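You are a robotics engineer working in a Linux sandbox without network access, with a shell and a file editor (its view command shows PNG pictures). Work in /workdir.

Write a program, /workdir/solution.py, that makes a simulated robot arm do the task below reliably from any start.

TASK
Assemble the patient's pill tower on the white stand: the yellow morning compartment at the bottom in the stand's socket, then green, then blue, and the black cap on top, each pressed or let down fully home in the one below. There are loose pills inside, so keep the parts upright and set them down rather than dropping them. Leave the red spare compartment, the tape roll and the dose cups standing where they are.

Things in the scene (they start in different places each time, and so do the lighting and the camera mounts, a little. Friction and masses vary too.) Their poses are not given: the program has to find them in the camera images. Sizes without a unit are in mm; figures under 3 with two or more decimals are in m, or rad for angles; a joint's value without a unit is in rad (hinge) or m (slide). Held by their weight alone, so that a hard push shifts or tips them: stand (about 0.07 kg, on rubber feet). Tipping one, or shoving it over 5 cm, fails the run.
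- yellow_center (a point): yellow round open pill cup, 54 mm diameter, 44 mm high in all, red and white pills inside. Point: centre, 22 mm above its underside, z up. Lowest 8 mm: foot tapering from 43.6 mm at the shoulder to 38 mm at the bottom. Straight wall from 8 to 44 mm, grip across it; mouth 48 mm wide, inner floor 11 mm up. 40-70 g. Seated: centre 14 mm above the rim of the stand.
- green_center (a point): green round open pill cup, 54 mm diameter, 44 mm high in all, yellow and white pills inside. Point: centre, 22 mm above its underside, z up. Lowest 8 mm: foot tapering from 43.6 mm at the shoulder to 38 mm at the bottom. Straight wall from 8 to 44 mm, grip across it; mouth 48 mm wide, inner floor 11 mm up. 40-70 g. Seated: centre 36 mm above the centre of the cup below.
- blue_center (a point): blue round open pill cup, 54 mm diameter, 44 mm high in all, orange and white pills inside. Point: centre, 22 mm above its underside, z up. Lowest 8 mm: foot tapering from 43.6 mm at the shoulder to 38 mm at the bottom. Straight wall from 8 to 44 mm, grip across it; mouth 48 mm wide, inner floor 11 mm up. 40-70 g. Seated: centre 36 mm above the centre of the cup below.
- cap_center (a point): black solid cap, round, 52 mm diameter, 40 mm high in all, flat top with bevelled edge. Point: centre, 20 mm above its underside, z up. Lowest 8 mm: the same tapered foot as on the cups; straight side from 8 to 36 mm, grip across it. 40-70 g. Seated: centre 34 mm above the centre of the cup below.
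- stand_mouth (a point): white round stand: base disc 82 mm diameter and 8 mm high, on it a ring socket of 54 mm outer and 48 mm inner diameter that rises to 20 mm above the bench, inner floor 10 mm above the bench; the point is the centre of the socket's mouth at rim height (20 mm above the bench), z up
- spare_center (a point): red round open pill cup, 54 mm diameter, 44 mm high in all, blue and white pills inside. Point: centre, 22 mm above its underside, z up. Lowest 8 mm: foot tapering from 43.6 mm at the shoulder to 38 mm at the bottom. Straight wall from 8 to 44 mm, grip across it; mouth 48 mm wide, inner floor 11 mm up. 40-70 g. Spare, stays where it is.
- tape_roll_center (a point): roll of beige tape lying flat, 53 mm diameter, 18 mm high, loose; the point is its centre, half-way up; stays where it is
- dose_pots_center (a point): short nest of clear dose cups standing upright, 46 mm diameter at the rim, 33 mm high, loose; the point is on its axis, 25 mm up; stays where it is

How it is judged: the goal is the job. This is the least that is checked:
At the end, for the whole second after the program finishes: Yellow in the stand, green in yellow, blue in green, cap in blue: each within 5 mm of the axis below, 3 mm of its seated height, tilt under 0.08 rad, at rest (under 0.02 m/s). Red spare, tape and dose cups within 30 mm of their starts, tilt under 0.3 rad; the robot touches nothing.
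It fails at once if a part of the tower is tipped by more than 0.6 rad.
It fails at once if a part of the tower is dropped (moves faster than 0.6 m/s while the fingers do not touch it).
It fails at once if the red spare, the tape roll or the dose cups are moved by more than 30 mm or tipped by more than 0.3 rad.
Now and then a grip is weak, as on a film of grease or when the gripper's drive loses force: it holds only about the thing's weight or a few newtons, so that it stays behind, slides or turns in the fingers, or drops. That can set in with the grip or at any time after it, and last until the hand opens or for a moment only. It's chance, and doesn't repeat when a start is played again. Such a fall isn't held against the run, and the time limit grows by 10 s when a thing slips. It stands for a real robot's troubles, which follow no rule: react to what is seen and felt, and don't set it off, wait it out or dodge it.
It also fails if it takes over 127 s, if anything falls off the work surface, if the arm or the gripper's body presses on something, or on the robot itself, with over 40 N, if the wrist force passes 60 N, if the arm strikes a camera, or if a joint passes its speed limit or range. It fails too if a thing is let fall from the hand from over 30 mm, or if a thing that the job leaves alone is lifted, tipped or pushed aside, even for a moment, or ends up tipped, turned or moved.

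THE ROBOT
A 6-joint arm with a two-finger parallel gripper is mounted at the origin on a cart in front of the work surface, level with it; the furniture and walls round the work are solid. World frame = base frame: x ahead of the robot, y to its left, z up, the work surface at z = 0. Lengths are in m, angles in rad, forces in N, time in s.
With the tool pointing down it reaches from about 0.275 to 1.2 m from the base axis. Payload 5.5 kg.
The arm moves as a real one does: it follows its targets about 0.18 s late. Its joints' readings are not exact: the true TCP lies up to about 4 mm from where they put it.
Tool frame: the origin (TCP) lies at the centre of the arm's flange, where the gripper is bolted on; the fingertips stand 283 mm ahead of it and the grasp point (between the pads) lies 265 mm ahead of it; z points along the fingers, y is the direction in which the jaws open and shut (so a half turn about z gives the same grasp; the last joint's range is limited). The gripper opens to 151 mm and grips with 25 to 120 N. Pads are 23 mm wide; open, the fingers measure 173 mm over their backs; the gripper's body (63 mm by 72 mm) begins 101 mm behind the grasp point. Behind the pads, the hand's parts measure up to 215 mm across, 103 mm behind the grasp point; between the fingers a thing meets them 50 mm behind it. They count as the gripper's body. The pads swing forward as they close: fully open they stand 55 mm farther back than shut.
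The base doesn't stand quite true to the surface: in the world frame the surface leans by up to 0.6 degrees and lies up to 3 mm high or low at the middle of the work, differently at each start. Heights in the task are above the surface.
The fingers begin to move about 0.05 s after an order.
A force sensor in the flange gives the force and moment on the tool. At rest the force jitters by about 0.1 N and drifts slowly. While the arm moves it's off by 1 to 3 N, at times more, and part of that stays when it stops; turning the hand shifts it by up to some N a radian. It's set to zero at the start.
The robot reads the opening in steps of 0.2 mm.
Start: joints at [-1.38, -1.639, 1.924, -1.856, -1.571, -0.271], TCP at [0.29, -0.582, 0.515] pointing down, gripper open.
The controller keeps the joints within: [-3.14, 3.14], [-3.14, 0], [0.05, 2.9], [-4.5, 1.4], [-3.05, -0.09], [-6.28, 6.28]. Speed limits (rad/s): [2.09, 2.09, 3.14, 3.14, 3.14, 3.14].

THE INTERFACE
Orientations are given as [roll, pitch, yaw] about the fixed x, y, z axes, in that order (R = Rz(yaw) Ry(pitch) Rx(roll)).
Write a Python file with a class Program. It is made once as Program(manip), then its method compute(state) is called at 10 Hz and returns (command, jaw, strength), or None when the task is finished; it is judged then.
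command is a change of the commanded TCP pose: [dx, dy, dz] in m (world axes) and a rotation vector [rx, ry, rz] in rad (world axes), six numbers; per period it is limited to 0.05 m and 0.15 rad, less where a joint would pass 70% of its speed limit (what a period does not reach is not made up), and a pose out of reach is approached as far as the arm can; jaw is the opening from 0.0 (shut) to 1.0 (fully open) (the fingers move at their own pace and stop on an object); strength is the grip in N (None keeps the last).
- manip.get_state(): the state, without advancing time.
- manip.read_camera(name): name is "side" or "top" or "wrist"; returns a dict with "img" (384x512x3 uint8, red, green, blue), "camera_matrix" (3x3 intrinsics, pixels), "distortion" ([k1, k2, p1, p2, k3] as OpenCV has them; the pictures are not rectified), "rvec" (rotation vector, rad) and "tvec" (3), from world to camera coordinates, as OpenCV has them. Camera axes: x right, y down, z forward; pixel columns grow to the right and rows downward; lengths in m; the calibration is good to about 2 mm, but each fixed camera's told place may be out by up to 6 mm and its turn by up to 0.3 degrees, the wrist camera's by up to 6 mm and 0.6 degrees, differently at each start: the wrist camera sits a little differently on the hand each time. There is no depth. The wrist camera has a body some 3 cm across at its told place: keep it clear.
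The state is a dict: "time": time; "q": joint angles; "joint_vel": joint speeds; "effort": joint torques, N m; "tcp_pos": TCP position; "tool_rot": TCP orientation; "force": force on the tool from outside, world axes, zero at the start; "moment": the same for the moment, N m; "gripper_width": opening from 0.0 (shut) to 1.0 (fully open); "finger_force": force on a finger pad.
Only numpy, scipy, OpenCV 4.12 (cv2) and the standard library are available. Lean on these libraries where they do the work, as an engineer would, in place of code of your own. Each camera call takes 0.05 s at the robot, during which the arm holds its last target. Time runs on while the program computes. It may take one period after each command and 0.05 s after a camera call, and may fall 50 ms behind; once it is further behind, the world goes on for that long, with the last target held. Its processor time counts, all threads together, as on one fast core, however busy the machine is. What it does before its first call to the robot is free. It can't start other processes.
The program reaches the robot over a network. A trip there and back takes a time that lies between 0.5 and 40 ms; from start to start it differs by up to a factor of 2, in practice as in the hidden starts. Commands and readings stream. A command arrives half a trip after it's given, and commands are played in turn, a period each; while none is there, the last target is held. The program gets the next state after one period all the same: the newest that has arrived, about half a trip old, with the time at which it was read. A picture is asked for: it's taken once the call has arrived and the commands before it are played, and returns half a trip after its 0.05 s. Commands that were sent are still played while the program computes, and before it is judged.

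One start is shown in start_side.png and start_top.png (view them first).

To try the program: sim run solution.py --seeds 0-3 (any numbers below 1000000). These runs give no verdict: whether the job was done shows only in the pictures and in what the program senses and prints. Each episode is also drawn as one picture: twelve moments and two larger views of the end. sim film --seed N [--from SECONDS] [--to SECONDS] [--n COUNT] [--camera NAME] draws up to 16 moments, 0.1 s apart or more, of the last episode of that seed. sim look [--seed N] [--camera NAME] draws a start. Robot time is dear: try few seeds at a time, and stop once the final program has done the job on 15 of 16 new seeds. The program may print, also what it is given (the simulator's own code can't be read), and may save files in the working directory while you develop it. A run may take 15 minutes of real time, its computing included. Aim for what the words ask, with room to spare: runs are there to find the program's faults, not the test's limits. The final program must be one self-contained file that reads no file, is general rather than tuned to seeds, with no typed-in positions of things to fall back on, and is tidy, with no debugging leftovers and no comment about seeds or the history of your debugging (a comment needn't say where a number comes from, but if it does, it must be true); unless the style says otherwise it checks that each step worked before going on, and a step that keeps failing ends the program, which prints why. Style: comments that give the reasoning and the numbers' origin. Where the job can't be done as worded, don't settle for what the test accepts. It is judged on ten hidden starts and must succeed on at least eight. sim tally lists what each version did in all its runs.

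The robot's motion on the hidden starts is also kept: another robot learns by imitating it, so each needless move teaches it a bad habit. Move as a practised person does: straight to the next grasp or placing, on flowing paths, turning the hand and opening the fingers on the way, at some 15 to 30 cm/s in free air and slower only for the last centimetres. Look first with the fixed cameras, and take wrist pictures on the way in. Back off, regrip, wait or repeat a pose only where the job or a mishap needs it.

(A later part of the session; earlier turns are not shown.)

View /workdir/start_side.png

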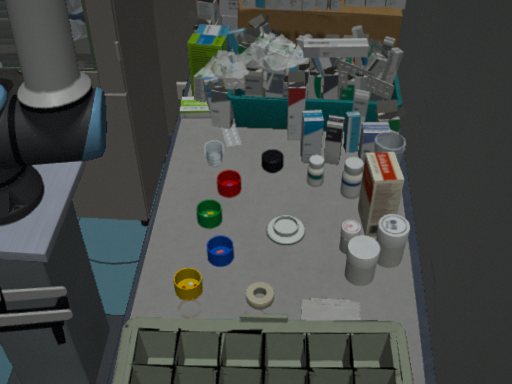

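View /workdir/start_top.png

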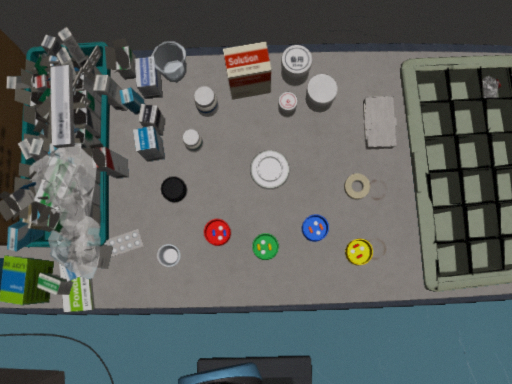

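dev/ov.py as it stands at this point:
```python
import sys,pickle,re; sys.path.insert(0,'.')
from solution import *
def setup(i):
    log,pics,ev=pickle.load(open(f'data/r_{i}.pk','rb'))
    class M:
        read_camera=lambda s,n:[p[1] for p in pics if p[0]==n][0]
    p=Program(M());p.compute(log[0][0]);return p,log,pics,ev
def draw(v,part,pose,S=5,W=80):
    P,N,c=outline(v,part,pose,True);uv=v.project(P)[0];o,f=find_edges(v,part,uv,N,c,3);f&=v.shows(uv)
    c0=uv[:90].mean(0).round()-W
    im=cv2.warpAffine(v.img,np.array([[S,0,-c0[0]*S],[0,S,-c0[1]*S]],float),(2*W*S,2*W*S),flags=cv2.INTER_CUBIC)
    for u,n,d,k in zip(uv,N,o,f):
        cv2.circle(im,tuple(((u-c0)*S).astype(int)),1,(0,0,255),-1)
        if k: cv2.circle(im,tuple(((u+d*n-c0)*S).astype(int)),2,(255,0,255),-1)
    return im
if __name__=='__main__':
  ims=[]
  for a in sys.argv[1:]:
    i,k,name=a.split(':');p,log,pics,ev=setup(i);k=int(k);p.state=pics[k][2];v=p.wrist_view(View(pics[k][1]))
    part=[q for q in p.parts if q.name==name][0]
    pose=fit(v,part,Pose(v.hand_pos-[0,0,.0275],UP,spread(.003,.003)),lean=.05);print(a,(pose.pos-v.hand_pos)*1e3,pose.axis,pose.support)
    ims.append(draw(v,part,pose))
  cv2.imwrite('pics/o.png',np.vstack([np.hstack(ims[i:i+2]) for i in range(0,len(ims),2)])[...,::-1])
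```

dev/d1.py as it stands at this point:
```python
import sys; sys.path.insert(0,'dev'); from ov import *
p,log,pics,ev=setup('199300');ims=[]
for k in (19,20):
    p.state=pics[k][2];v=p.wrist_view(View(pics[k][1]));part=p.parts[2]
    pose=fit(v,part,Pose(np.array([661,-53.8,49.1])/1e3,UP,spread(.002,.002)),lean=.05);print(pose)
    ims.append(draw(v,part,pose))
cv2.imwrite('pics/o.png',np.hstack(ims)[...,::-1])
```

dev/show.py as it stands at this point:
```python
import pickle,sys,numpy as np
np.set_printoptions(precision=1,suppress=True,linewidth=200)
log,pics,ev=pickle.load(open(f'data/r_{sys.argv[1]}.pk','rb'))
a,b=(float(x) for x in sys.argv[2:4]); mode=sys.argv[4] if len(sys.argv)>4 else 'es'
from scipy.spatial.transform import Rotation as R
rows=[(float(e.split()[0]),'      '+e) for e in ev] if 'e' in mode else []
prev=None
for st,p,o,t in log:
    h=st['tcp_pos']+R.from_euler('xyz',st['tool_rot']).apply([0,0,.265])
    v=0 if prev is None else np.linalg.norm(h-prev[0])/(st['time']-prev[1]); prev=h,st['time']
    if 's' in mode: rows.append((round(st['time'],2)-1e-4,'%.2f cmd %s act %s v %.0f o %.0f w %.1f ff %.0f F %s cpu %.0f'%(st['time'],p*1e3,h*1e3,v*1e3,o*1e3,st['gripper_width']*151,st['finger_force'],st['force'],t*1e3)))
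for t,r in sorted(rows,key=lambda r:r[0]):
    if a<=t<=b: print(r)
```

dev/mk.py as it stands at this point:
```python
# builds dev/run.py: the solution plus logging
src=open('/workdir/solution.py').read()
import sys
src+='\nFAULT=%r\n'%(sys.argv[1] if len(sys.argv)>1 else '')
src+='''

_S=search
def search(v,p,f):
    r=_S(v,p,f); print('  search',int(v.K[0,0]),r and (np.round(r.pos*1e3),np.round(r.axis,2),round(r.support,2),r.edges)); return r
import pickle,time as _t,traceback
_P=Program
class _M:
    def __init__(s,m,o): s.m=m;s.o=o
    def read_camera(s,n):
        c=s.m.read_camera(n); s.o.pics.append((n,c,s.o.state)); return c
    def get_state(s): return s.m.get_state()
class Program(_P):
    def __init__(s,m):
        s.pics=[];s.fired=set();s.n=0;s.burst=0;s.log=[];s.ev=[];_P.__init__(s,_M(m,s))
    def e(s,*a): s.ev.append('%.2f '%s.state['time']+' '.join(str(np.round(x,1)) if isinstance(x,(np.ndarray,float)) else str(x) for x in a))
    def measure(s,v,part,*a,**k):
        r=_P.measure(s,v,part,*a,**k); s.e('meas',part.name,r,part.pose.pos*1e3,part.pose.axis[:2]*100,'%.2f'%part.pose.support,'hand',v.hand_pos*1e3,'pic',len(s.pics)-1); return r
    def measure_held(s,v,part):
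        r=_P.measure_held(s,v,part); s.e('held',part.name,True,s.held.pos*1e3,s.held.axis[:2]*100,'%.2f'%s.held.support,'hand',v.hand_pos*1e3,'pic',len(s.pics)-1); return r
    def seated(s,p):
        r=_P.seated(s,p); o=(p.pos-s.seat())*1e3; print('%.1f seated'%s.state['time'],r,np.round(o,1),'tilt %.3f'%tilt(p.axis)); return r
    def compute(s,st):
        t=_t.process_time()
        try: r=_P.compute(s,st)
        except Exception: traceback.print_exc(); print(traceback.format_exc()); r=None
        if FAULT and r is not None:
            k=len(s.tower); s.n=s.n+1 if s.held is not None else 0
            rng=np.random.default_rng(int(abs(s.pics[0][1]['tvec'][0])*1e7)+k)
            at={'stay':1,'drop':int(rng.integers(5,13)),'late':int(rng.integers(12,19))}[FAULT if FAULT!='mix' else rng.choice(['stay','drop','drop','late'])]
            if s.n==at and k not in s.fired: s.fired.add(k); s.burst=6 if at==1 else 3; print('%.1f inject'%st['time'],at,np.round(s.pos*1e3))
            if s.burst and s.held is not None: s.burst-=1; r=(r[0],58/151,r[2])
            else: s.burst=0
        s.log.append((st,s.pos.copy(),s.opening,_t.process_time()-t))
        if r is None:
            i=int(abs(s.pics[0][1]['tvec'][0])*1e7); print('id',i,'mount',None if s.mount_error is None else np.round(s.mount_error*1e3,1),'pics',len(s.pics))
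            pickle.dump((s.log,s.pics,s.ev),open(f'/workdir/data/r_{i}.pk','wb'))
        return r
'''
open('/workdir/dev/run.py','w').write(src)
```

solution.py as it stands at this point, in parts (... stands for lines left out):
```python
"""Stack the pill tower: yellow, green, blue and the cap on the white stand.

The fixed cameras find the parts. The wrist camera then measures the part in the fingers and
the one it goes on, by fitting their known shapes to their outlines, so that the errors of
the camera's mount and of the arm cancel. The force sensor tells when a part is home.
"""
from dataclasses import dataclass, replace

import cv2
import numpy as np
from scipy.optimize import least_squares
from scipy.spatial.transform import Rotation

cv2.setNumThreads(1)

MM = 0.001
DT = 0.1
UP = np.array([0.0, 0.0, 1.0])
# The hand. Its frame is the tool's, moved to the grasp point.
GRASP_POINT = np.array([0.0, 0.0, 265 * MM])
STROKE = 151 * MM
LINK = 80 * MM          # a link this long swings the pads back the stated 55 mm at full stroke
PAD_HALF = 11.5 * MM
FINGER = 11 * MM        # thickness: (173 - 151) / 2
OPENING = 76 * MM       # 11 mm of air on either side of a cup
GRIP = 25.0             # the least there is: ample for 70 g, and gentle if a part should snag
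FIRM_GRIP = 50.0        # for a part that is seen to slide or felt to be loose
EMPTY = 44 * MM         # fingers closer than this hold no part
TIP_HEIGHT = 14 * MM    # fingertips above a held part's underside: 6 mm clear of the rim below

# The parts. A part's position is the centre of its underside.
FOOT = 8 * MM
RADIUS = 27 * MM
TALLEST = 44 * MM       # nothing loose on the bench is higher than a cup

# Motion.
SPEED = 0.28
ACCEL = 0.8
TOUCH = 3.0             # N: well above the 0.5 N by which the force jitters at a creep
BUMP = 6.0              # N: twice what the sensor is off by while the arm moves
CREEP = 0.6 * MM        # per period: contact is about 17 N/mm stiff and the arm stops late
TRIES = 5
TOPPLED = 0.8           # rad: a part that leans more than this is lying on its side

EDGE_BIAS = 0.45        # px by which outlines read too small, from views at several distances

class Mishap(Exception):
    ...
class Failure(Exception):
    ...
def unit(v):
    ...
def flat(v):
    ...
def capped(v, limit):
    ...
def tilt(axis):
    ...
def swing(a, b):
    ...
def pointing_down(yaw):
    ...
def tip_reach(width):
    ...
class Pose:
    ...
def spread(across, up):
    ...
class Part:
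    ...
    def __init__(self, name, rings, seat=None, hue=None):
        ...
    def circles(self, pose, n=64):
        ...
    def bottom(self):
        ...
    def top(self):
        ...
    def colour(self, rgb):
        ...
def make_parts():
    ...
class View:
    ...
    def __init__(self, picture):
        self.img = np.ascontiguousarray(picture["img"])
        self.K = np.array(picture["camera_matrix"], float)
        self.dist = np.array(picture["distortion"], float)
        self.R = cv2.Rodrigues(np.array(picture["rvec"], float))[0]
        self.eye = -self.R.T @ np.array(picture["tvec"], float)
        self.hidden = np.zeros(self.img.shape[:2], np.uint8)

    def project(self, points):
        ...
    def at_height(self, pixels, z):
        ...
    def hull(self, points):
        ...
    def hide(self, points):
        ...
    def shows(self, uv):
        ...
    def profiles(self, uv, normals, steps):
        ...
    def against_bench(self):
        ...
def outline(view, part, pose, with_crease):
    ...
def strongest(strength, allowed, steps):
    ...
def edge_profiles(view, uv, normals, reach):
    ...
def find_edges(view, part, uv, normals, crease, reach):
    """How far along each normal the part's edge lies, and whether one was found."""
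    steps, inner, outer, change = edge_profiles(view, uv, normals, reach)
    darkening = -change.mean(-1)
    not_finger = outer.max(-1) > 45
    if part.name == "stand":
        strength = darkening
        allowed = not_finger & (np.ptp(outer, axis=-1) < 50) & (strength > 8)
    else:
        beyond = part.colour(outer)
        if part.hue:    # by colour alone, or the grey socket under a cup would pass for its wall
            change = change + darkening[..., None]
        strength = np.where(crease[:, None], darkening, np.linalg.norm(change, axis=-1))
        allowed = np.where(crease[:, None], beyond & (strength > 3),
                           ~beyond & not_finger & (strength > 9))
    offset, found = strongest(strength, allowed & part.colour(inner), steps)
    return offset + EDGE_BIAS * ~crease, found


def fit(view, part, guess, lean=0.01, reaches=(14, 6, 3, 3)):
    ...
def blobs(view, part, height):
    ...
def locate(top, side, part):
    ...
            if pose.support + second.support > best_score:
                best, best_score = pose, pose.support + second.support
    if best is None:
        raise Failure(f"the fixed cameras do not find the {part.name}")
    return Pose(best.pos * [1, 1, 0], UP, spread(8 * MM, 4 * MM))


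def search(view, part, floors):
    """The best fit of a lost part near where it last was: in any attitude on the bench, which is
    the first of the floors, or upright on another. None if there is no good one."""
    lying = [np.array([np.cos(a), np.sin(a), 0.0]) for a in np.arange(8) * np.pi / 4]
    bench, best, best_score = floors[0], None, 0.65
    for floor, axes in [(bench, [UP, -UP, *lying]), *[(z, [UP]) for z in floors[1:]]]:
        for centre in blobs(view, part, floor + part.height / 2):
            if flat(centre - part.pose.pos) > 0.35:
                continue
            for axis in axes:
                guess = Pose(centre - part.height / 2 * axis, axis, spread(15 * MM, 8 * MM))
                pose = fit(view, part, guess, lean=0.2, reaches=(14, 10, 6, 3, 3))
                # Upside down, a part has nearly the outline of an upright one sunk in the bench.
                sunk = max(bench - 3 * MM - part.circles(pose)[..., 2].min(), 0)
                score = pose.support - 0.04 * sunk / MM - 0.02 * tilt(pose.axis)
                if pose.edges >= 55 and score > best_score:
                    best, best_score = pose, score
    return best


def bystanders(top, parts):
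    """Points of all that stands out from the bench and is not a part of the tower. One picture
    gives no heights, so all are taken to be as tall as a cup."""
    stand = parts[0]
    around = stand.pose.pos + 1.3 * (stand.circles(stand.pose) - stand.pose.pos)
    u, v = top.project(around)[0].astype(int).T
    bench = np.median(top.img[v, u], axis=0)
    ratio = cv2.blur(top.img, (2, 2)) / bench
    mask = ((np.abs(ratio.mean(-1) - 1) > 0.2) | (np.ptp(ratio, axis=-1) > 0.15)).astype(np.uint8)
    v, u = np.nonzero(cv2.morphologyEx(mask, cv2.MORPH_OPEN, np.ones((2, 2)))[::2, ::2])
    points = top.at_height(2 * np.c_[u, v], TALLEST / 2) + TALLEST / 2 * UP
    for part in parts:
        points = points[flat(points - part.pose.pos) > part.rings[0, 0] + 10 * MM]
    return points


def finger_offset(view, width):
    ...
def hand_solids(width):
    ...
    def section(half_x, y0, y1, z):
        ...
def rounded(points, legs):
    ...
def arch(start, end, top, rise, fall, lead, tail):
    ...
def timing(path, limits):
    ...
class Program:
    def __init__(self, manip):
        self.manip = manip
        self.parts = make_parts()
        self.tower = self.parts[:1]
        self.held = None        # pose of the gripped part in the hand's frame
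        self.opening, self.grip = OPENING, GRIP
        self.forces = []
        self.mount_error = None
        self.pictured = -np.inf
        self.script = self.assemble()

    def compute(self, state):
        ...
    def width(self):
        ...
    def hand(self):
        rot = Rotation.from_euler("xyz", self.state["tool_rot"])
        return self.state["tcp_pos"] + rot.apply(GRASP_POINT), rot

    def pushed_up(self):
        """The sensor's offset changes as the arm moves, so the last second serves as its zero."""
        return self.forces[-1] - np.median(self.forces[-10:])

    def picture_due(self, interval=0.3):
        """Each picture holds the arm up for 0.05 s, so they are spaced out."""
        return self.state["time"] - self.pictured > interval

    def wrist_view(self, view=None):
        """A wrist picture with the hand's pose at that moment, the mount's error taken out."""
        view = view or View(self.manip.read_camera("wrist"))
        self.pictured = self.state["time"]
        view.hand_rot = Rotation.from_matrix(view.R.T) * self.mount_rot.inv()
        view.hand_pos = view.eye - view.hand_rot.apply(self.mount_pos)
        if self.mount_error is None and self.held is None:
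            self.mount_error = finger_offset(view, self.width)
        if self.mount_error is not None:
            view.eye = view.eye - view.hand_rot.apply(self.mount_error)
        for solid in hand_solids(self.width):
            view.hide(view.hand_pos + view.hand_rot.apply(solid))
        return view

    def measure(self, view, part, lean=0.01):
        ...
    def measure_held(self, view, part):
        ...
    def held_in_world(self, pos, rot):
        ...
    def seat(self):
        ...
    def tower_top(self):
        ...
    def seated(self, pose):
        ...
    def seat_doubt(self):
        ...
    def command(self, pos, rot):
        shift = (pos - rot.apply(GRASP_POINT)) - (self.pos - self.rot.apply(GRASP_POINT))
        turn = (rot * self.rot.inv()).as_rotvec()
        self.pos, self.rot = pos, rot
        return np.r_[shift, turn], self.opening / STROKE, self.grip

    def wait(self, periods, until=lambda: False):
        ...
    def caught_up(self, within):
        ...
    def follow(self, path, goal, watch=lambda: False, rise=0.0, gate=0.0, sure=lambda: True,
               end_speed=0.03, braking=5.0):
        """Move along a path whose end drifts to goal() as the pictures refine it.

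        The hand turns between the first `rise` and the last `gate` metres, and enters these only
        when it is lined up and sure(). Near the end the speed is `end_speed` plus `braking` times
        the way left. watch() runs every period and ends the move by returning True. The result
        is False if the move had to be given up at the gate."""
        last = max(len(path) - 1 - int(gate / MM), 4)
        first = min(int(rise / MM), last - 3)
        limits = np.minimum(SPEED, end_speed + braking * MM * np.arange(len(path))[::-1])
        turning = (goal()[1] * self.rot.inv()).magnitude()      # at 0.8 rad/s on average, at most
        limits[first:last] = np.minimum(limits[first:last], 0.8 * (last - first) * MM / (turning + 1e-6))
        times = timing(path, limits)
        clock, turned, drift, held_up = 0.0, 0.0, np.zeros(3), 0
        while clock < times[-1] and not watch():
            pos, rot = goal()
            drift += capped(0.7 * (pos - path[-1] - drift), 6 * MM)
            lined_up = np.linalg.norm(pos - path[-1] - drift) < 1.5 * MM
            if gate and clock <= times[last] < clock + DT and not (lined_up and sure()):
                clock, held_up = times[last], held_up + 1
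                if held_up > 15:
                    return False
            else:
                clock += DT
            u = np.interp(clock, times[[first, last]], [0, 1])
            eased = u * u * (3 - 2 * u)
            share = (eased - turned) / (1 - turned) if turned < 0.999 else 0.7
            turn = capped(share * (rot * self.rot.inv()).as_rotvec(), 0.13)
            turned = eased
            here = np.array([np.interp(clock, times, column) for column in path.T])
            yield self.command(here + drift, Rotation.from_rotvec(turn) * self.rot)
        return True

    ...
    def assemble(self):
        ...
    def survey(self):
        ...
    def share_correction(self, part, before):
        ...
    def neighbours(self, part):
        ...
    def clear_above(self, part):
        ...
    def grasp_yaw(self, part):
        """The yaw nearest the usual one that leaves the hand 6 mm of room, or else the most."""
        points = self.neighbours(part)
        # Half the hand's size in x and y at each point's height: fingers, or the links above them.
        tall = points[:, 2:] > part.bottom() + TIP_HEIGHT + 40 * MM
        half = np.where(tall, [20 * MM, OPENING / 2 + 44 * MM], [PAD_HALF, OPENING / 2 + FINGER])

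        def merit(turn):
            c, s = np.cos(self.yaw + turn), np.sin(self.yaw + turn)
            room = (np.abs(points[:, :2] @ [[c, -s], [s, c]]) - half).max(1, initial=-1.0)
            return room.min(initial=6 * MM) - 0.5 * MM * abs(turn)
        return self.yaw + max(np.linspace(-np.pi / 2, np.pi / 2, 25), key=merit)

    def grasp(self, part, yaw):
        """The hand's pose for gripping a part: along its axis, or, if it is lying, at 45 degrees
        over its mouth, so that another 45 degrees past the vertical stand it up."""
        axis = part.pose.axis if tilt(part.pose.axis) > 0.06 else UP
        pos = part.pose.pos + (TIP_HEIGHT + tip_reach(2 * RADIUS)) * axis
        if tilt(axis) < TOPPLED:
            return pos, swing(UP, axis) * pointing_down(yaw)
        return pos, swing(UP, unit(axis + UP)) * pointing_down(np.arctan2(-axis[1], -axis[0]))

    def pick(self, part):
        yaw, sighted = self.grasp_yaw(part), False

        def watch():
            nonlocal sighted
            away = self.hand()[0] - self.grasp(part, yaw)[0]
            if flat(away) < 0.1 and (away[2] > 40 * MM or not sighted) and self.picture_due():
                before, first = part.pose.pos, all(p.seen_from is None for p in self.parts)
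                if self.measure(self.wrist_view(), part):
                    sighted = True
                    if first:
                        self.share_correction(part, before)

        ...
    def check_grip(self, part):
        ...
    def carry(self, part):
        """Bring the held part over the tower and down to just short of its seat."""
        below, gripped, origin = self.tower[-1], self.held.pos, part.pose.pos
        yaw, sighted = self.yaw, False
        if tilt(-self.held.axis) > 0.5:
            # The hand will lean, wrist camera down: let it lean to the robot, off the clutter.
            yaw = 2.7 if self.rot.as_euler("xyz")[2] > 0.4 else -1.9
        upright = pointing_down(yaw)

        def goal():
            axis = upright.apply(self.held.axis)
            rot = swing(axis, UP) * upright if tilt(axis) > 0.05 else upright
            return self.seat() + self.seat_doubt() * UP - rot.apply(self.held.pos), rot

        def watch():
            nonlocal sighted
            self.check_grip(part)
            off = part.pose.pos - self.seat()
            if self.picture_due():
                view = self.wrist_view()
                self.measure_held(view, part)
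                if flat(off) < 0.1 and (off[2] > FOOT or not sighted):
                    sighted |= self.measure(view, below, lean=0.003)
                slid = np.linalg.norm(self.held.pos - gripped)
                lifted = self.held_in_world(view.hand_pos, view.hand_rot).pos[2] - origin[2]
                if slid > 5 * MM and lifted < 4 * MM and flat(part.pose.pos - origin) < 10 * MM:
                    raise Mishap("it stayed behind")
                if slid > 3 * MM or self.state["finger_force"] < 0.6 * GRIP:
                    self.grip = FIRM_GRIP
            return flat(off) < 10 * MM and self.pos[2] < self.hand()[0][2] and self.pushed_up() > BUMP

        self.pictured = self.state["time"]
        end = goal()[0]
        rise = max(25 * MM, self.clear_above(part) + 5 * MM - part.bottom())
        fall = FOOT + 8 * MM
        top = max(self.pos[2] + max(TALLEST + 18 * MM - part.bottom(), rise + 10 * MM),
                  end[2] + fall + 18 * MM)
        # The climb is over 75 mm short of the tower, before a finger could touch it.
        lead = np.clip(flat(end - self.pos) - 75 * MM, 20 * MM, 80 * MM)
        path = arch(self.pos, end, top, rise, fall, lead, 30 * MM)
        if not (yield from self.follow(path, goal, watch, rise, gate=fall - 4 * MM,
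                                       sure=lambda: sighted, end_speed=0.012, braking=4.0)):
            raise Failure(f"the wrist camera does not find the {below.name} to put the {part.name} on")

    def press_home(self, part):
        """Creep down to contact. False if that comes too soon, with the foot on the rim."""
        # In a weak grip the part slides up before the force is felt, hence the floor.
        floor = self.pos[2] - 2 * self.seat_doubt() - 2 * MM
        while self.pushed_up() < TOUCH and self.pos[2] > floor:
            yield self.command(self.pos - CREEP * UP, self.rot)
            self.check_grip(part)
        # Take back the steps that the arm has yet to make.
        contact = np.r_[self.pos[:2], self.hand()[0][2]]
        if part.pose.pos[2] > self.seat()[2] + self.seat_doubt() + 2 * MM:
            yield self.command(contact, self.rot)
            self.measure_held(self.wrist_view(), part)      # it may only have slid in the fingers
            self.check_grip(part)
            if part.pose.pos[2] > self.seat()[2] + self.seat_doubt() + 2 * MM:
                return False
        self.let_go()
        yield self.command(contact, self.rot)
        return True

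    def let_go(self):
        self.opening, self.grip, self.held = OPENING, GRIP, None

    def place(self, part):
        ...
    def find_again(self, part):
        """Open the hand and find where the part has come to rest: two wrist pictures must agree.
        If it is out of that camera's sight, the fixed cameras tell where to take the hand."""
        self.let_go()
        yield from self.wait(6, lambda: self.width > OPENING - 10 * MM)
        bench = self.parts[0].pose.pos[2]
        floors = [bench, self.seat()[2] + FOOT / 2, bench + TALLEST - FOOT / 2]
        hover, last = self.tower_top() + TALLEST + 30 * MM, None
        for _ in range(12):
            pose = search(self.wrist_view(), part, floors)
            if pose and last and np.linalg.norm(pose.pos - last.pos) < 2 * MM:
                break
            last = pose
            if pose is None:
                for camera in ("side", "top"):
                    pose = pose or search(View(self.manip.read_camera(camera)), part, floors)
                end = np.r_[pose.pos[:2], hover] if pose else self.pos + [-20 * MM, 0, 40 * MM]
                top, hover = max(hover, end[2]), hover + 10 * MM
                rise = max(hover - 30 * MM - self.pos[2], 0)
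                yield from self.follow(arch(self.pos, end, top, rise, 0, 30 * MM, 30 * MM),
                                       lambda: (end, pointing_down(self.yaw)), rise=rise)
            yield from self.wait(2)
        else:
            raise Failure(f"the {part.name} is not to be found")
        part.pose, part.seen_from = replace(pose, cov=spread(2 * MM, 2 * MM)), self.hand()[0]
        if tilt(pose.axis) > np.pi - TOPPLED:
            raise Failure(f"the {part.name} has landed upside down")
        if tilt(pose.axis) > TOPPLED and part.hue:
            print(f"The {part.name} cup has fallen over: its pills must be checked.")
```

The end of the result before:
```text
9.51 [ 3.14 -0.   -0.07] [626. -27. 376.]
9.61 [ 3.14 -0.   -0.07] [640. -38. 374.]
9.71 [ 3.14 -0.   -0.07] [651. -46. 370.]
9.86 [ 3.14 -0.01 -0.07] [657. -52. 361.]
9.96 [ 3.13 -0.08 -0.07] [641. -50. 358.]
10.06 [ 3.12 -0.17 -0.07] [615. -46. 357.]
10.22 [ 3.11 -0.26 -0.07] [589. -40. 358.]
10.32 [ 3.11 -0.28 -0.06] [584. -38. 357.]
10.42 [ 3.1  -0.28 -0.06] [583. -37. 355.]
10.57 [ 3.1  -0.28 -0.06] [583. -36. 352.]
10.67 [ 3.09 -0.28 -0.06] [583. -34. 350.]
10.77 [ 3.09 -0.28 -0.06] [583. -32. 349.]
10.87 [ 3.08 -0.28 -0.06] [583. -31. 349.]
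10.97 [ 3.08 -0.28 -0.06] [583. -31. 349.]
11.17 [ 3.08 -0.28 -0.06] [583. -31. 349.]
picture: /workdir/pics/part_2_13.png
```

```bash
cd /workdir; python3 - <<'E'
s=open('solution.py').read()
def between(a,b,new):
    global s
    i=s.index(a); j=s.index(b,i) if b else len(s); s=s[:i]+new+s[j:]
def rep(a,b):
    global s
    assert s.count(a)==1,a; s=s.replace(a,b)
between('def search(','def bystanders','''def search(view, part, bench, rims):
    """The best fit of a lost part near where it last was: in any attitude on the bench, or
    upright or leaning at the height of one of the rims. None if there is no good one."""
    around = [np.array([np.cos(a), np.sin(a), 0.0]) for a in np.arange(8) * np.pi / 4]
    leaning = [unit(UP + 0.5 * side) for side in around]
    trials = [*[(z, [UP]) for z in (bench, *rims)], (bench, [-UP, *around]),
              *[(z, leaning) for z in (bench + FOOT, rims[0])]]
    best, best_score = None, 0.65
    for floor, axes in trials:
        centres = [c for c in blobs(view, part, floor + part.height / 2) if flat(c - part.pose.pos) < 0.35]
        for centre, axis in product(centres, axes):
            guess = Pose(centre - part.height / 2 * axis, axis, spread(15 * MM, 8 * MM))
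            pose = fit(view, part, guess, lean=0.2, reaches=(14, 10, 6, 3, 3))
            # Upside down, a part has the outline of an upright one 8 mm lower: the bench decides.
            above = part.circles(pose)[..., 2].min() - bench
            wrong = abs(above) if tilt(pose.axis) > np.pi - TOPPLED else -above
            score = pose.support - 0.04 * max(wrong / MM - 3, 0) - 0.04 * tilt(pose.axis)
            if pose.edges >= 55 and score > best_score:
                best, best_score = pose, score
        if best_score > 0.92:
            break
    return best


''')
rep('from dataclasses import dataclass, replace\n','from dataclasses import dataclass, replace\nfrom itertools import product\n')
rep("BUMP = 6.0              # N: twice what the sensor is off by while the arm moves","BUMP = 8.0              # N: well above the 3 N by which the sensor is off while the arm moves")
rep('''        if part.hue:    # by colour''','''        if part.hue and view.hand_pos is not None:
            # Close up, by colour''')
rep('''Close up, by colour alone, or the grey socket under a cup would pass for its wall''','''Close up, go by colour alone, or the grey socket under a cup passes for its wall.''')
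rep('''        self.hidden = np.zeros(self.img.shape[:2], np.uint8)
''','''        self.hidden = np.zeros(self.img.shape[:2], np.uint8)
        self.hand_pos = self.hand_rot = None    # known for wrist pictures
''')
between('''        # Half the hand's size''','''    def grasp(''','''        # Each point is held against a finger or, if it is high enough, against the finger's links.
        tall = points[:, 2:] > part.bottom() + TIP_HEIGHT + 40 * MM
        middle = np.where(tall, [0, 41 * MM], [0, (OPENING + FINGER) / 2])
        half = np.where(tall, [20 * MM, 41 * MM], [PAD_HALF, FINGER / 2])

        def merit(turn):
            c, s = np.cos(self.yaw + turn), np.sin(self.yaw + turn)
            room = (np.abs(np.abs(points[:, :2] @ [[c, -s], [s, c]]) - middle) - half).max(1)
            return room.min(initial=6 * MM) - 0.5 * MM * abs(turn)
        return self.yaw + max(np.linspace(-np.pi / 2, np.pi / 2, 25), key=merit)

''')
rep('''            nonlocal sighted
            away =''','''            nonlocal sighted
            if self.bumped():
                raise Mishap("the hand met something on the way down")
            away =''')
rep('''    def picture_due(''','''    def bumped(self):
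        return self.pos[2] < self.hand()[0][2] - 0.5 * MM and self.pushed_up() > BUMP

    def picture_due(''')
between('''                slid = np.linalg.norm''','''        self.pictured = self.state["time"]
        end''','''                lifted = self.held_in_world(view.hand_pos, view.hand_rot).pos[2] - origin[2]
                if slid() > 5 * MM and lifted < 4 * MM and flat(part.pose.pos - origin) < 10 * MM:
                    raise Mishap("it stayed behind")
            if np.linalg.norm(off) < 2 * FOOT:
                self.grip = GRIP
            elif off[2] > 0 and (slid() > 3 * MM or self.state["finger_force"] < 0.6 * GRIP):
                self.grip = FIRM_GRIP
            return self.bumped()

''')
rep("elif off[2] > 0 and (slid() > 3 * MM or self.state[\"finger_force\"] < 0.6 * GRIP):","elif slid() > 3 * MM or self.state[\"finger_force\"] < 0.6 * GRIP:")
rep('''        def watch():
            nonlocal sighted
            self.check''','''        def slid():
            return np.linalg.norm(self.held.pos - gripped)

        def watch():
            nonlocal sighted
            self.check''')
rep('''        self.let_go()
        yield from self.wait(6, lambda: self.width > OPENING - 10 * MM)
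        bench = self.parts[0].pose.pos[2]
        floors = [bench, self.seat()[2] + FOOT / 2, bench + TALLEST - FOOT / 2]
''','''        self.let_go()
        # The part may now be under the fingers: call off any descent that is still to be made.
        overrun = np.clip(self.hand()[0][2] - self.pos[2], 0, 45 * MM)
        yield self.command(self.pos + overrun * UP, self.rot)
        yield from self.wait(6, lambda: self.width > OPENING - 10 * MM)
        bench = self.parts[0].pose.pos[2]
        rims = [self.tower_top() - FOOT / 2, bench + TALLEST - FOOT / 2]
''')
s=s.replace('part, floors)','part, bench, rims)')
open('solution.py','w').write(s)
m=open('dev/mk.py').read()
m=m.replace('def search(v,p,f):','def search(v,p,*f):').replace('_S(v,p,f)','_S(v,p,*f)').replace('6 if at==1 else 3','5 if at==1 else int(rng.integers(1,3))').replace('58/151','56/151')
open('dev/mk.py','w').write(m)
E
cat > dev/d1.py <<'E'
import sys,time; sys.path.insert(0,'dev'); from ov import *
for i,ks,pos,top in (('199300',(19,20,23,24),(.661,-.054,0),.055),('289052',(26,27,28,29,30),(.63,0,0),.055)):
  p,log,pics,ev=setup(i)
  for k in ks:
    if pics[k][0]!='wrist': continue
    p.state=pics[k][2];v=p.wrist_view(View(pics[k][1]));part=p.parts[2];part.pose.pos=np.array(pos)
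    t=time.time();r=search(v,part,-.002,[top-.004,.038]);print(i,k,r and (r.pos.round(3),r.axis.round(2),r.support,r.edges),time.time()-t)
E
python3 dev/d1.py; python3 dev/mk.py mix; sim run dev/run.py --seeds 12,13,15,16,17
```

```text
199300 19 (array([ 0.652, -0.045,  0.052]), array([ 0.32, -0.32,  0.89]), np.float64(0.9908256880733946), 108) 0.11762356758117676
199300 20 (array([ 0.652, -0.045,  0.052]), array([ 0.32, -0.32,  0.89]), np.float64(0.9908256880733946), 108) 0.11662793159484863
199300 24 (array([ 0.652, -0.045,  0.052]), array([ 0.33, -0.32,  0.89]), np.float64(0.9803921568627451), 100) 0.12062382698059082
289052 26 (array([ 0.628,  0.006, -0.003]), array([-0.01, -0.01,  1.  ]), np.float64(0.8840579710144928), 61) 0.16732048988342285
289052 27 (array([ 0.629,  0.005, -0.001]), array([ 0.  , -0.01,  1.  ]), np.float64(0.881578947368421), 67) 0.16154956817626953
289052 28 (array([ 0.628,  0.006, -0.002]), array([-0.  , -0.01,  1.  ]), np.float64(0.9066666666666666), 68) 0.16922211647033691
289052 29 (array([ 0.628,  0.006, -0.002]), array([0.01, 0.  , 1.  ]), np.float64(0.9066666666666666), 68) 0.1668860912322998
289052 30 (array([ 0.628,  0.005, -0.002]), array([-0.  , -0.01,  1.  ]), np.float64(0.8933333333333333), 67) 0.16563701629638672
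seed 12: stopped at 4.89 s: the force at the wrist passed 60 N (4.89 s, 0.09 s of it while the program computed)
  peaks (forces smoothed over 0.04 s; joint_speed as a share of its limit): {'wrist_N': 63.83, 'joint_speed': 0.24}
  printed:
    4.5 inject 12 [652. -32.  76.]
seed 13: ran (34.88 s, 0.25 s of it while the program computed)
  peaks (forces smoothed over 0.04 s; joint_speed as a share of its limit): {'wrist_N': 47.49, 'joint_speed': 0.39}
  printed:
    5.5 inject 18 [661. -53.  43.]
    5.9 seated True [ 0.9 -0.6  0.3] tilt 0.011
    9.3 inject 12 [659. -52. 101.]
    9.8 seated False [-5.3  1.7  2.7] tilt 0.239
    9.8 s, green: it is not seated.
      search 406 (array([650., -50.,  51.]), array([ 0.34, -0.14,  0.93]), np.float64(1.0), 90)
      search 406 (array([650., -50.,  51.]), array([ 0.34, -0.15,  0.93]), np.float64(1.0), 90)
    10.3 seated False [-10.1   3.6   4.5] tilt 0.377
    14.5 seated True [ 1.  -0.3 -0.5] tilt 0.012
    18.7 inject 16 [659. -57. 138.]
    19.4 seated False [-4.1 -5.9  2.9] tilt 0.304
    19.4 s, blue: it is not seated.
      search 406 (array([654., -63.,  87.]), array([0.18, 0.23, 0.95]), np.float64(0.99), 109)
      search 406 (array([654., -63.,  87.]), array([0.18, 0.23, 0.95]), np.float64(0.98), 108)
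    19.8 seated False [-4.  -5.9  3.1] tilt 0.302
    23.4 seated True [ 0.4 -0.5  0.1] tilt 0.017
    26.7 inject 9 [ 623. -175.  184.]
    27.2 s, cap: it slipped out of the fingers.
      search 406 (array([ 613., -201.,    1.]), array([-0.  ,  0.01,  1.  ]), np.float64(0.94), 98)
      search 406 (array([ 613., -201.,    1.]), array([0.  , 0.01, 1.  ]), np.float64(0.97), 101)
    27.8 seated False [ -45.7 -142.7 -118.5] tilt 0.011
    32.8 seated True [ 0.2 -0.7 -1. ] tilt 0.016
    The tower is complete.
    id 199300 mount [-0.3  4.1 -4.2] pics 63
seed 15: ran (41.32 s, 0.79 s of it while the program computed)
  peaks (forces smoothed over 0.04 s; joint_speed as a share of its limit): {'wrist_N': 13.49, 'joint_speed': 0.36}
  printed:
    4.5 seated False [-156.7  224.3  -12. ] tilt 0.009
    4.5 s, yellow: it is not seated.
      search 406 (array([473., 160.,  -2.]), array([ 0.  , -0.01,  1.  ]), np.float64(0.96), 107)
      search 406 (array([473., 160.,  -2.]), array([ 0.  , -0.01,  1.  ]), np.float64(0.96), 108)
    4.9 seated False [-156.8  224.4  -12.1] tilt 0.011
    6.8 inject 11 [581.   4.  89.]
    7.2 s, yellow: it slipped out of the fingers.
      search 406 None
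      search 636 (array([557.,  26.,  16.]), array([ 0.46, -0.34,  0.82]), np.float64(0.76), 80)
      search 406 (array([555.,  30.,   8.]), array([ 0.47, -0.29,  0.83]), np.float64(0.99), 100)
      search 406 (array([555.,  30.,   8.]), array([ 0.47, -0.29,  0.84]), np.float64(0.99), 101)
    9.3 seated False [-75.   94.9  -1.6] tilt 0.582
    14.2 seated True [ 0.9 -0.4  0. ] tilt 0.010
    17.6 inject 10 [624. -13. 108.]
    17.9 s, green: it slipped out of the fingers.
      search 406 (array([629.,   2.,  -2.]), array([ 0.  , -0.01,  1.  ]), np.float64(0.93), 88)
      search 406 (array([629.,   2.,  -2.]), array([ 0.  , -0.01,  1.  ]), np.float64(0.89), 85)
    18.7 seated False [ -1.8  75.2 -47.5] tilt 0.006
    23.9 seated True [ 0.8 -0.3 -1.1] tilt 0.010
    26.1 inject 1 [513.  51.  28.]
    26.4 s, blue: it stayed behind.
      search 406 (array([515.,  50.,  -2.]), array([-0.  , -0.01,  1.  ]), np.float64(0.98), 108)
      search 406 (array([515.,  50.,  -2.]), array([-0.  , -0.01,  1.  ]), np.float64(0.99), 109)
    26.9 seated False [-116.3  124.4  -83.2] tilt 0.006
    30.7 seated True [ 0.8 -0.6  2. ] tilt 0.008
    33.0 inject 1 [ 518. -141.   24.]
    33.8 s, cap: it slipped out of the fingers.
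      search 406 (array([ 519., -141.,   -1.]), array([ 0.03, -0.02,  1.  ]), np.float64(1.0), 90)
      search 406 (array([ 519., -141.,   -1.]), array([ 0.02, -0.01,  1.  ]), np.float64(1.0), 90)
    34.4 seated False [-112.8  -66.  -118.9] tilt 0.026
    39.3 seated True [ 0.4 -0.2 -0.7] tilt 0.015
    The tower is complete.
    id 289052 mount [ 0.3 -5.  -5.8] pics 70
seed 16: stopped at 28.73 s: the force at the wrist passed 60 N (28.73 s, 0.38 s of it while the program computed)
  peaks (forces smoothed over 0.04 s; joint_speed as a share of its limit): {'wrist_N': 61.42, 'joint_speed': 0.35}
  printed:
    3.0 inject 1 [ 471. -248.   34.]
    3.3 s, yellow: it stayed behind.
      search 406 (array([ 472., -249.,    3.]), array([-0.  ,  0.01,  1.  ]), np.float64(0.98), 109)
      search 406 (array([ 472., -249.,    3.]), array([0.  , 0.02, 1.  ]), np.float64(0.97), 108)
    3.8 seated False [-182.7 -221.5  -11.4] tilt 0.015
    8.6 seated True [ 0.3 -0.7  0.9] tilt 0.013
    11.7 inject 9 [641.  14. 114.]
    12.1 s, green: it slipped out of the fingers.
      search 406 (array([632.,  35.,   1.]), array([0.01, 0.01, 1.  ]), np.float64(0.88), 80)
      search 406 (array([632.,  35.,   1.]), array([0.01, 0.01, 1.  ]), np.float64(0.86), 78)
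    12.9 seated False [-25.5  63.8 -50.2] tilt 0.015
    17.5 seated True [ 0.3 -0.3 -1. ] tilt 0.011
    19.6 inject 1 [ 514. -145.   34.]
    20.0 s, blue: it stayed behind.
      search 406 (array([ 514., -146.,    3.]), array([-0.  ,  0.01,  1.  ]), np.float64(0.98), 108)
      search 406 (array([ 514., -146.,    3.]), array([-0.  ,  0.02,  1.  ]), np.float64(0.98), 108)
    20.5 seated False [-142.5 -117.7  -83. ] tilt 0.016
    24.5 seated True [ 0.7 -0.6  0.7] tilt 0.016
    28.4 inject 15 [658. -30. 167.]
seed 17: stopped at 4.90 s: the force at the wrist passed 60 N (4.9 s, 0.09 s of it while the program computed)
  peaks (forces smoothed over 0.04 s; joint_speed as a share of its limit): {'wrist_N': 62.0, 'joint_speed': 0.25}
  printed:
    4.6 inject 13 [676. -52.  63.]
seed 12 drawn, picture: /workdir/pics/film_29_12.png
seed 13 drawn, picture: /workdir/pics/film_29_13.png
seed 15 drawn, picture: /workdir/pics/film_29_15.png
seed 16 drawn, picture: /workdir/pics/film_29_16.png
seed 17 drawn, picture: /workdir/pics/film_29_17.png
5 run
```

```bash
cd /workdir; python3 - <<'E'
s=open('solution.py').read()
def between(a,b,new):
    global s
    i=s.index(a); j=s.index(b,i) if b else len(s); s=s[:i]+new+s[j:]
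def rep(a,b):
    global s
    assert s.count(a)==1,a; s=s.replace(a,b)
rep('''GRIP = 25.0             # the least there is: ample for 70 g, and gentle if a part should snag
FIRM_GRIP = 50.0        # for a part that is seen to slide or felt to be loose
''','''GRIP = 25.0             # the least there is: ample for 70 g, and a part that snags can yield
''')
rep('''        self.opening, self.grip = OPENING, GRIP
''','''        self.opening = OPENING
        self.sinking = False    # the last command was downward
''')
rep("self.opening, self.grip, self.held = OPENING, GRIP, None","self.opening, self.held = OPENING, None")
rep("STROKE, self.grip\n","STROKE, GRIP\n")
rep('''        self.pos, self.rot = pos, rot
''','''        self.sinking = pos[2] < self.pos[2] - 0.1 * MM
        self.pos, self.rot = pos, rot
''')
rep("return self.pos[2] < self.hand()[0][2] - 0.5 * MM and self.pushed_up() > BUMP","return self.sinking and self.pushed_up() > BUMP")
between('''        def slid():''','''        self.pictured = self.state["time"]
        end''','''        def watch():
            nonlocal sighted, felt
            self.check_grip(part)
            if self.bumped():
                return True
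            off = part.pose.pos - self.seat()
            before, felt = felt, self.state["finger_force"]
            if self.picture_due() or abs(felt - before) > GRIP / 3:     # the grip has changed
                view = self.wrist_view()
                self.measure_held(view, part)
                if flat(off) < 0.1 and (off[2] > FOOT or not sighted):
                    sighted |= self.measure(view, below, lean=0.003)
                slid = np.linalg.norm(self.held.pos - gripped)
                lifted = self.held_in_world(view.hand_pos, view.hand_rot).pos[2] - origin[2]
                if slid > 5 * MM and lifted < 4 * MM and flat(part.pose.pos - origin) < 10 * MM:
                    raise Mishap("it stayed behind")
            return False

''')
rep("yaw, sighted = self.yaw, False","yaw, sighted, felt = self.yaw, False, GRIP")
rep('''            drift += capped(0.7 * (pos - path[-1] - drift), 6 * MM)
''','''            drift += capped(0.7 * (pos - path[-1] - drift), 6 * MM)
            # A part that has slid down in the fingers needs its headroom back at once.
            drift[2] += np.clip((pos - path[-1] - drift)[2], 0, 15 * MM)
''')
open('solution.py','w').write(s)
E
python3 dev/show.py 223004 20 24 | grep -v ' s ' | cut -c1-150 | sed -n 1,60p; python3 dev/mk.py mix; sim run dev/run.py --seeds 12,16,17
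```

```text
20.07 cmd [ 475.4 -241.1   37. ] act [ 475.7 -241.3   21.7] v 2 o 0 w 50.9 ff 26 F [ 0.8  1.6 -0.1] cpu 0
20.18 cmd [ 475.5 -240.9   57. ] act [ 475.2 -240.9   23.6] v 20 o 0 w 50.9 ff 26 F [ 0.   2.2 -2.6] cpu 1
20.27 cmd [ 476.5 -239.7   83.9] act [ 475.1 -240.8   31.3] v 77 o 0 w 50.9 ff 26 F [ 0.   2.4 -2.8] cpu 1
20.38 cmd [ 478.8 -236.5  110.8] act [ 475.3 -240.8   46. ] v 148 o 0 w 50.9 ff 26 F [ 0.4  2.1 -3.5] cpu 7
      20.38 held cap True [ 0.5 -0.2 26.8] [-0.6  0.2] 0.93 hand [ 475.3 -240.7   46. ] pic 31
20.52 cmd [ 484.2 -230.   137.2] act [ 476.7 -240.3   75.2] v 194 o 0 w 50.9 ff 26 F [-1.2  1.7 -3. ] cpu 0
20.62 cmd [ 493.  -219.6  159.3] act [ 478.1 -238.    95.5] v 205 o 0 w 50.9 ff 26 F [-1.5  2.2 -2.6] cpu 0
20.73 cmd [ 504.1 -206.6  173.5] act [ 482.1 -233.6  119.6] v 249 o 0 w 50.9 ff 26 F [-0.1  2.  -1. ] cpu 8
      20.73 held cap True [ 0.5 -0.4 26.7] [-0.7  1. ] 0.96 hand [ 482.5 -233.1  121.6] pic 32
20.88 cmd [ 518.  -190.3  180.7] act [ 491.4 -222.9  151.3] v 219 o 0 w 50.9 ff 26 F [-1.1  0.8  0. ] cpu 0
20.98 cmd [ 535.2 -170.   181.7] act [ 498.9 -213.5  164.1] v 176 o 0 w 50.9 ff 26 F [-0.3  0.8 -0.3] cpu 0
21.08 cmd [ 553.3 -148.6  181.5] act [ 510.4 -200.2  174.1] v 203 o 0 w 50.9 ff 26 F [-0.2  1.3  0.7] cpu 10
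      21.08 held cap True [ 0.6 -0.2 26.6] [-0.2  0.1] 0.97 hand [ 510.4 -200.1  174.1] pic 33
21.23 cmd [ 571.5 -127.2  181.5] act [ 529.9 -177.1  180.3] v 205 o 0 w 50.9 ff 26 F [-2.3  2.9 -0.8] cpu 0
21.33 cmd [ 589.6 -105.9  181.5] act [ 543.6 -160.9  181.2] v 213 o 0 w 50.9 ff 26 F [-1.8  1.9  0.8] cpu 0
21.43 cmd [607.8 -84.5 181.5] act [ 560.2 -141.5  181.5] v 255 o 0 w 50.9 ff 26 F [-0.4  0.6 -0.8] cpu 7
      21.43 held cap True [ 0.5 -0.2 26.6] [0.1 0.1] 0.96 hand [ 560.2 -141.4  181.5] pic 34
21.58 cmd [625.9 -63.2 181.5] act [ 583.2 -114.2  181.6] v 238 o 0 w 50.9 ff 26 F [-1.8  0.8 -1. ] cpu 0
21.68 cmd [642.2 -44.1 181.4] act [597.7 -97.1 181.6] v 224 o 0 w 50.9 ff 26 F [-2.5  1.1  0.7] cpu 0
21.78 cmd [653.3 -31.4 177.4] act [614.4 -77.7 181.7] v 257 o 0 w 50.9 ff 26 F [-0.3  0.7 -1. ] cpu 15
      21.78 held cap True [ 0.6 -0.3 26.7] [-0.7  0.9] 0.92 hand [614.4 -77.7 181.7] pic 35
      21.78 meas blue True [660.3 -25.3  82.8] [-1.4  2.5] 0.78 hand [614.4 -77.7 181.7] pic 35
21.93 cmd [658.3 -25.6 169.5] act [635.9 -52.2 181.4] v 222 o 0 w 50.9 ff 26 F [ 0.2  1.1 -0.2] cpu 0
22.03 cmd [659.1 -24.7 161.5] act [646.1 -40.3 179.1] v 159 o 0 w 50.9 ff 26 F [0.5 2.  0.7] cpu 1
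22.13 cmd [659.  -24.8 155.7] act [653.5 -31.6 173.7] v 127 o 0 w 50.9 ff 26 F [0.2 2.3 1.2] cpu 11
      22.13 held cap True [ 0.6 -0.1 26.6] [-0.4 -0.6] 0.96 hand [653.5 -31.6 173.7] pic 36
      22.13 meas blue True [660.3 -25.3  82.5] [-2.   1.7] 0.91 hand [653.5 -31.6 173.7] pic 36
22.28 cmd [659.  -24.8 152. ] act [657.9 -26.1 164.2] v 79 o 0 w 50.4 ff 32 F [-0.2  2.   0.2] cpu 0
22.38 cmd [659.  -24.8 149.5] act [658.7 -25.1 159.3] v 51 o 0 w 50.4 ff 32 F [1.  1.5 0.4] cpu 0
22.48 cmd [658.7 -24.8 150.1] act [658.9 -24.9 154.9] v 44 o 0 w 50.4 ff 32 F [-0.2  1.6 -1. ] cpu 15
      22.48 held cap True [ 0.8 -0.1 29.5] [-0.8 -0.2] 0.96 hand [658.8 -24.9 154.9] pic 37
      22.48 meas blue True [660.1 -25.3  82.7] [-2.1  1.5] 0.90 hand [658.8 -24.9 154.9] pic 37
22.63 cmd [658.6 -24.8 149.7] act [658.8 -24.8 150.7] v 28 o 0 w 50.4 ff 32 F [-0.4  1.9 -0.6] cpu 0
22.73 cmd [658.6 -24.8 149.7] act [658.7 -24.8 150.1] v 6 o 0 w 50.4 ff 32 F [-0.5  2.1  0.1] cpu 0
22.83 cmd [658.6 -24.8 149.3] act [658.6 -24.8 149.9] v 3 o 0 w 50.4 ff 32 F [-0.8  2.  -0.4] cpu 0
22.93 cmd [658.6 -24.8 148.9] act [658.5 -24.8 149.7] v 2 o 0 w 50.4 ff 32 F [-0.1  1.7 -0.1] cpu 0
23.03 cmd [658.6 -24.8 148.5] act [658.5 -24.8 149.4] v 2 o 0 w 50.4 ff 32 F [-0.1  1.8 -0.1] cpu 0
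23.13 cmd [658.6 -24.8 148.1] act [658.5 -24.8 149.1] v 4 o 0 w 50.4 ff 32 F [-0.6  1.8  0.3] cpu 0
23.23 cmd [658.6 -24.8 147.7] act [658.5 -24.8 148.7] v 4 o 0 w 50.4 ff 32 F [-0.1  2.1  0.2] cpu 0
23.33 cmd [658.6 -24.8 147.3] act [658.5 -24.8 148.3] v 4 o 0 w 50.4 ff 32 F [-0.2  2.2  0.5] cpu 1
23.43 cmd [658.6 -24.8 146.9] act [658.5 -24.8 147.9] v 4 o 0 w 50.4 ff 32 F [-0.3  1.9 -0.1] cpu 0
23.53 cmd [658.6 -24.8 146.5] act [658.5 -24.8 147.5] v 4 o 0 w 50.4 ff 32 F [-0.1  1.8  0.2] cpu 0
23.63 cmd [658.6 -24.8 146.1] act [658.5 -24.8 147.1] v 4 o 0 w 50.4 ff 32 F [-0.7  2.1  1.8] cpu 0
23.73 cmd [658.6 -24.8 147. ] act [658.7 -24.8 147. ] v 3 o 76 w 50.4 ff 32 F [-1.   2.7  5.5] cpu 0
23.83 cmd [658.6 -24.8 147. ] act [658.7 -24.9 146.6] v 3 o 76 w 56.6 ff 0 F [-0.3  1.8  1. ] cpu 0
23.93 cmd [658.6 -24.8 151. ] act [658.5 -24.8 146.6] v 2 o 76 w 72.7 ff 0 F [-0.5  1.7  1.1] cpu 7
      23.93 meas cap True [659.4 -24.9 117.6] [-0.1  0.5] 0.91 hand [658.5 -24.8 146.6] pic 38
seed 12: stopped at 12.29 s: the force at the wrist passed 60 N (12.29 s, 0.33 s of it while the program computed)
  peaks (forces smoothed over 0.04 s; joint_speed as a share of its limit): {'wrist_N': 60.91, 'joint_speed': 0.33}
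  printed:
    4.5 inject 12 [652. -32.  76.]
    5.0 s, yellow: it slipped out of the fingers.
      search 406 (array([650., -24.,  16.]), array([0.11, 0.26, 0.96]), np.float64(0.96), 95)
      search 406 (array([650., -24.,  16.]), array([0.11, 0.26, 0.96]), np.float64(0.98), 97)
    5.6 seated False [-4.4  5.5  3.6] tilt 0.286
    9.6 s, yellow: it is not seated.
      search 406 (array([653., -41.,  22.]), array([0.01, 0.68, 0.73]), np.float64(0.96), 113)
      search 406 (array([653., -41.,  22.]), array([0.01, 0.68, 0.73]), np.float64(0.95), 112)
    10.1 seated False [ -0.9 -19.1  11.8] tilt 0.746
    12.2 s, yellow: the hand met something on the way down.
seed 16: ran (41.84 s, 1.78 s of it while the program computed)
  peaks (forces smoothed over 0.04 s; joint_speed as a share of its limit): {'wrist_N': 12.8, 'joint_speed': 0.5}
  printed:
    3.0 inject 1 [ 471. -248.   34.]
    3.4 s, yellow: it stayed behind.
      search 406 (array([ 472., -249.,    3.]), array([0.  , 0.02, 1.  ]), np.float64(0.99), 109)
      search 406 (array([ 472., -249.,    3.]), array([-0.  ,  0.01,  1.  ]), np.float64(0.95), 106)
    3.9 seated False [-182.4 -221.5  -11.1] tilt 0.015
    8.4 seated True [ 0.8 -0.4  1. ] tilt 0.013
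    11.5 inject 9 [642.  14. 114.]
    11.8 s, green: it slipped out of the fingers.
      search 406 (array([634.,  33.,   1.]), array([-0.  , -0.01,  1.  ]), np.float64(0.86), 77)
      search 406 (array([634.,  33.,   1.]), array([ 0.  , -0.01,  1.  ]), np.float64(0.86), 77)
    12.6 seated False [-23.8  61.1 -50.1] tilt 0.013
    17.3 seated True [ 0.5 -0.2 -0.7] tilt 0.012
    19.5 inject 1 [ 514. -145.   34.]
    19.9 s, blue: it stayed behind.
      search 406 (array([ 514., -146.,    3.]), array([-0.  ,  0.01,  1.  ]), np.float64(0.98), 108)
      search 406 (array([ 514., -146.,    3.]), array([-0.  ,  0.02,  1.  ]), np.float64(0.98), 108)
    20.4 seated False [-142.9 -117.9  -82.9] tilt 0.016
    24.5 seated True [ 0.6 -0.5  0.6] tilt 0.017
    28.4 inject 15 [658. -29. 166.]
    29.3 seated False [-1.7  0.3 14. ] tilt 0.134
    29.3 s, cap: it is not seated.
      search 406 (array([653., -32., 133.]), array([0.26, 0.05, 0.96]), np.float64(0.78), 70)
      search 406 (array([653., -32., 133.]), array([0.26, 0.05, 0.96]), np.float64(0.79), 71)
    29.7 seated False [-5.5 -1.  10.4] tilt 0.268
    32.7 s, cap: it stayed behind.
      search 406 (array([661., -25., 136.]), array([-0.04, -0.21,  0.98]), np.float64(0.72), 65)
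      search 406 None
      search 636 (array([658., -40., 125.]), array([0.06, 0.76, 0.65]), np.float64(0.79), 71)
      search 406 (array([654., -42., 126.]), array([0.09, 0.56, 0.82]), np.float64(0.83), 96)
      search 406 (array([655., -42., 126.]), array([0.09, 0.56, 0.83]), np.float64(0.83), 96)
    35.6 seated False [ -3.2 -10.1   2.7] tilt 0.599
    Stopped: the wrist camera does not find the blue to put the cap on.
    id 369787 mount [-3.8 -0.1 -5.2] pics 81
seed 17: stopped at 22.19 s: the arm or the gripper's body pressed on something with over 40 N (gripper body/arm wrist3 on teal_goods_c1) (22.19 s, 0.54 s of it while the program computed)
  peaks (forces smoothed over 0.04 s; joint_speed as a share of its limit): {'wrist_N': 47.93, 'joint_speed': 0.46}
  printed:
    4.6 inject 13 [676. -52.  63.]
    5.2 seated True [-0.2 -0.7  2.2] tilt 0.011
    7.8 inject 6 [626.  98. 107.]
    8.2 s, green: it slipped out of the fingers.
      search 406 (array([615., 117.,   2.]), array([ 0.01, -0.01,  1.  ]), np.float64(0.92), 81)
      search 406 (array([615., 117.,   1.]), array([ 0.01, -0.01,  1.  ]), np.float64(0.92), 81)
    9.0 seated False [-60.  169.3 -47.7] tilt 0.009
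    13.4 seated True [ 0.1 -0.1 -0.5] tilt 0.009
    16.3 inject 7 [556.  24. 143.]
    16.8 s, blue: it slipped out of the fingers.
      search 406 None
      search 636 (array([549.,  91.,  25.]), array([0.04, 1.  , 0.05]), np.float64(1.0), 90)
      search 406 (array([552.,  93.,  22.]), array([0.05, 1.  , 0.02]), np.float64(0.91), 82)
      search 406 (array([551.,  94.,  22.]), array([0.05, 1.  , 0.01]), np.float64(0.92), 83)
    The blue cup has fallen over: its pills must be checked.
    18.8 seated False [-123.9  146.3  -62.3] tilt 1.557
seed 12 drawn, picture: /workdir/pics/film_32_12.png
seed 16 drawn, picture: /workdir/pics/film_32_16.png
seed 17 drawn, picture: /workdir/pics/film_32_17.png
3 run
```

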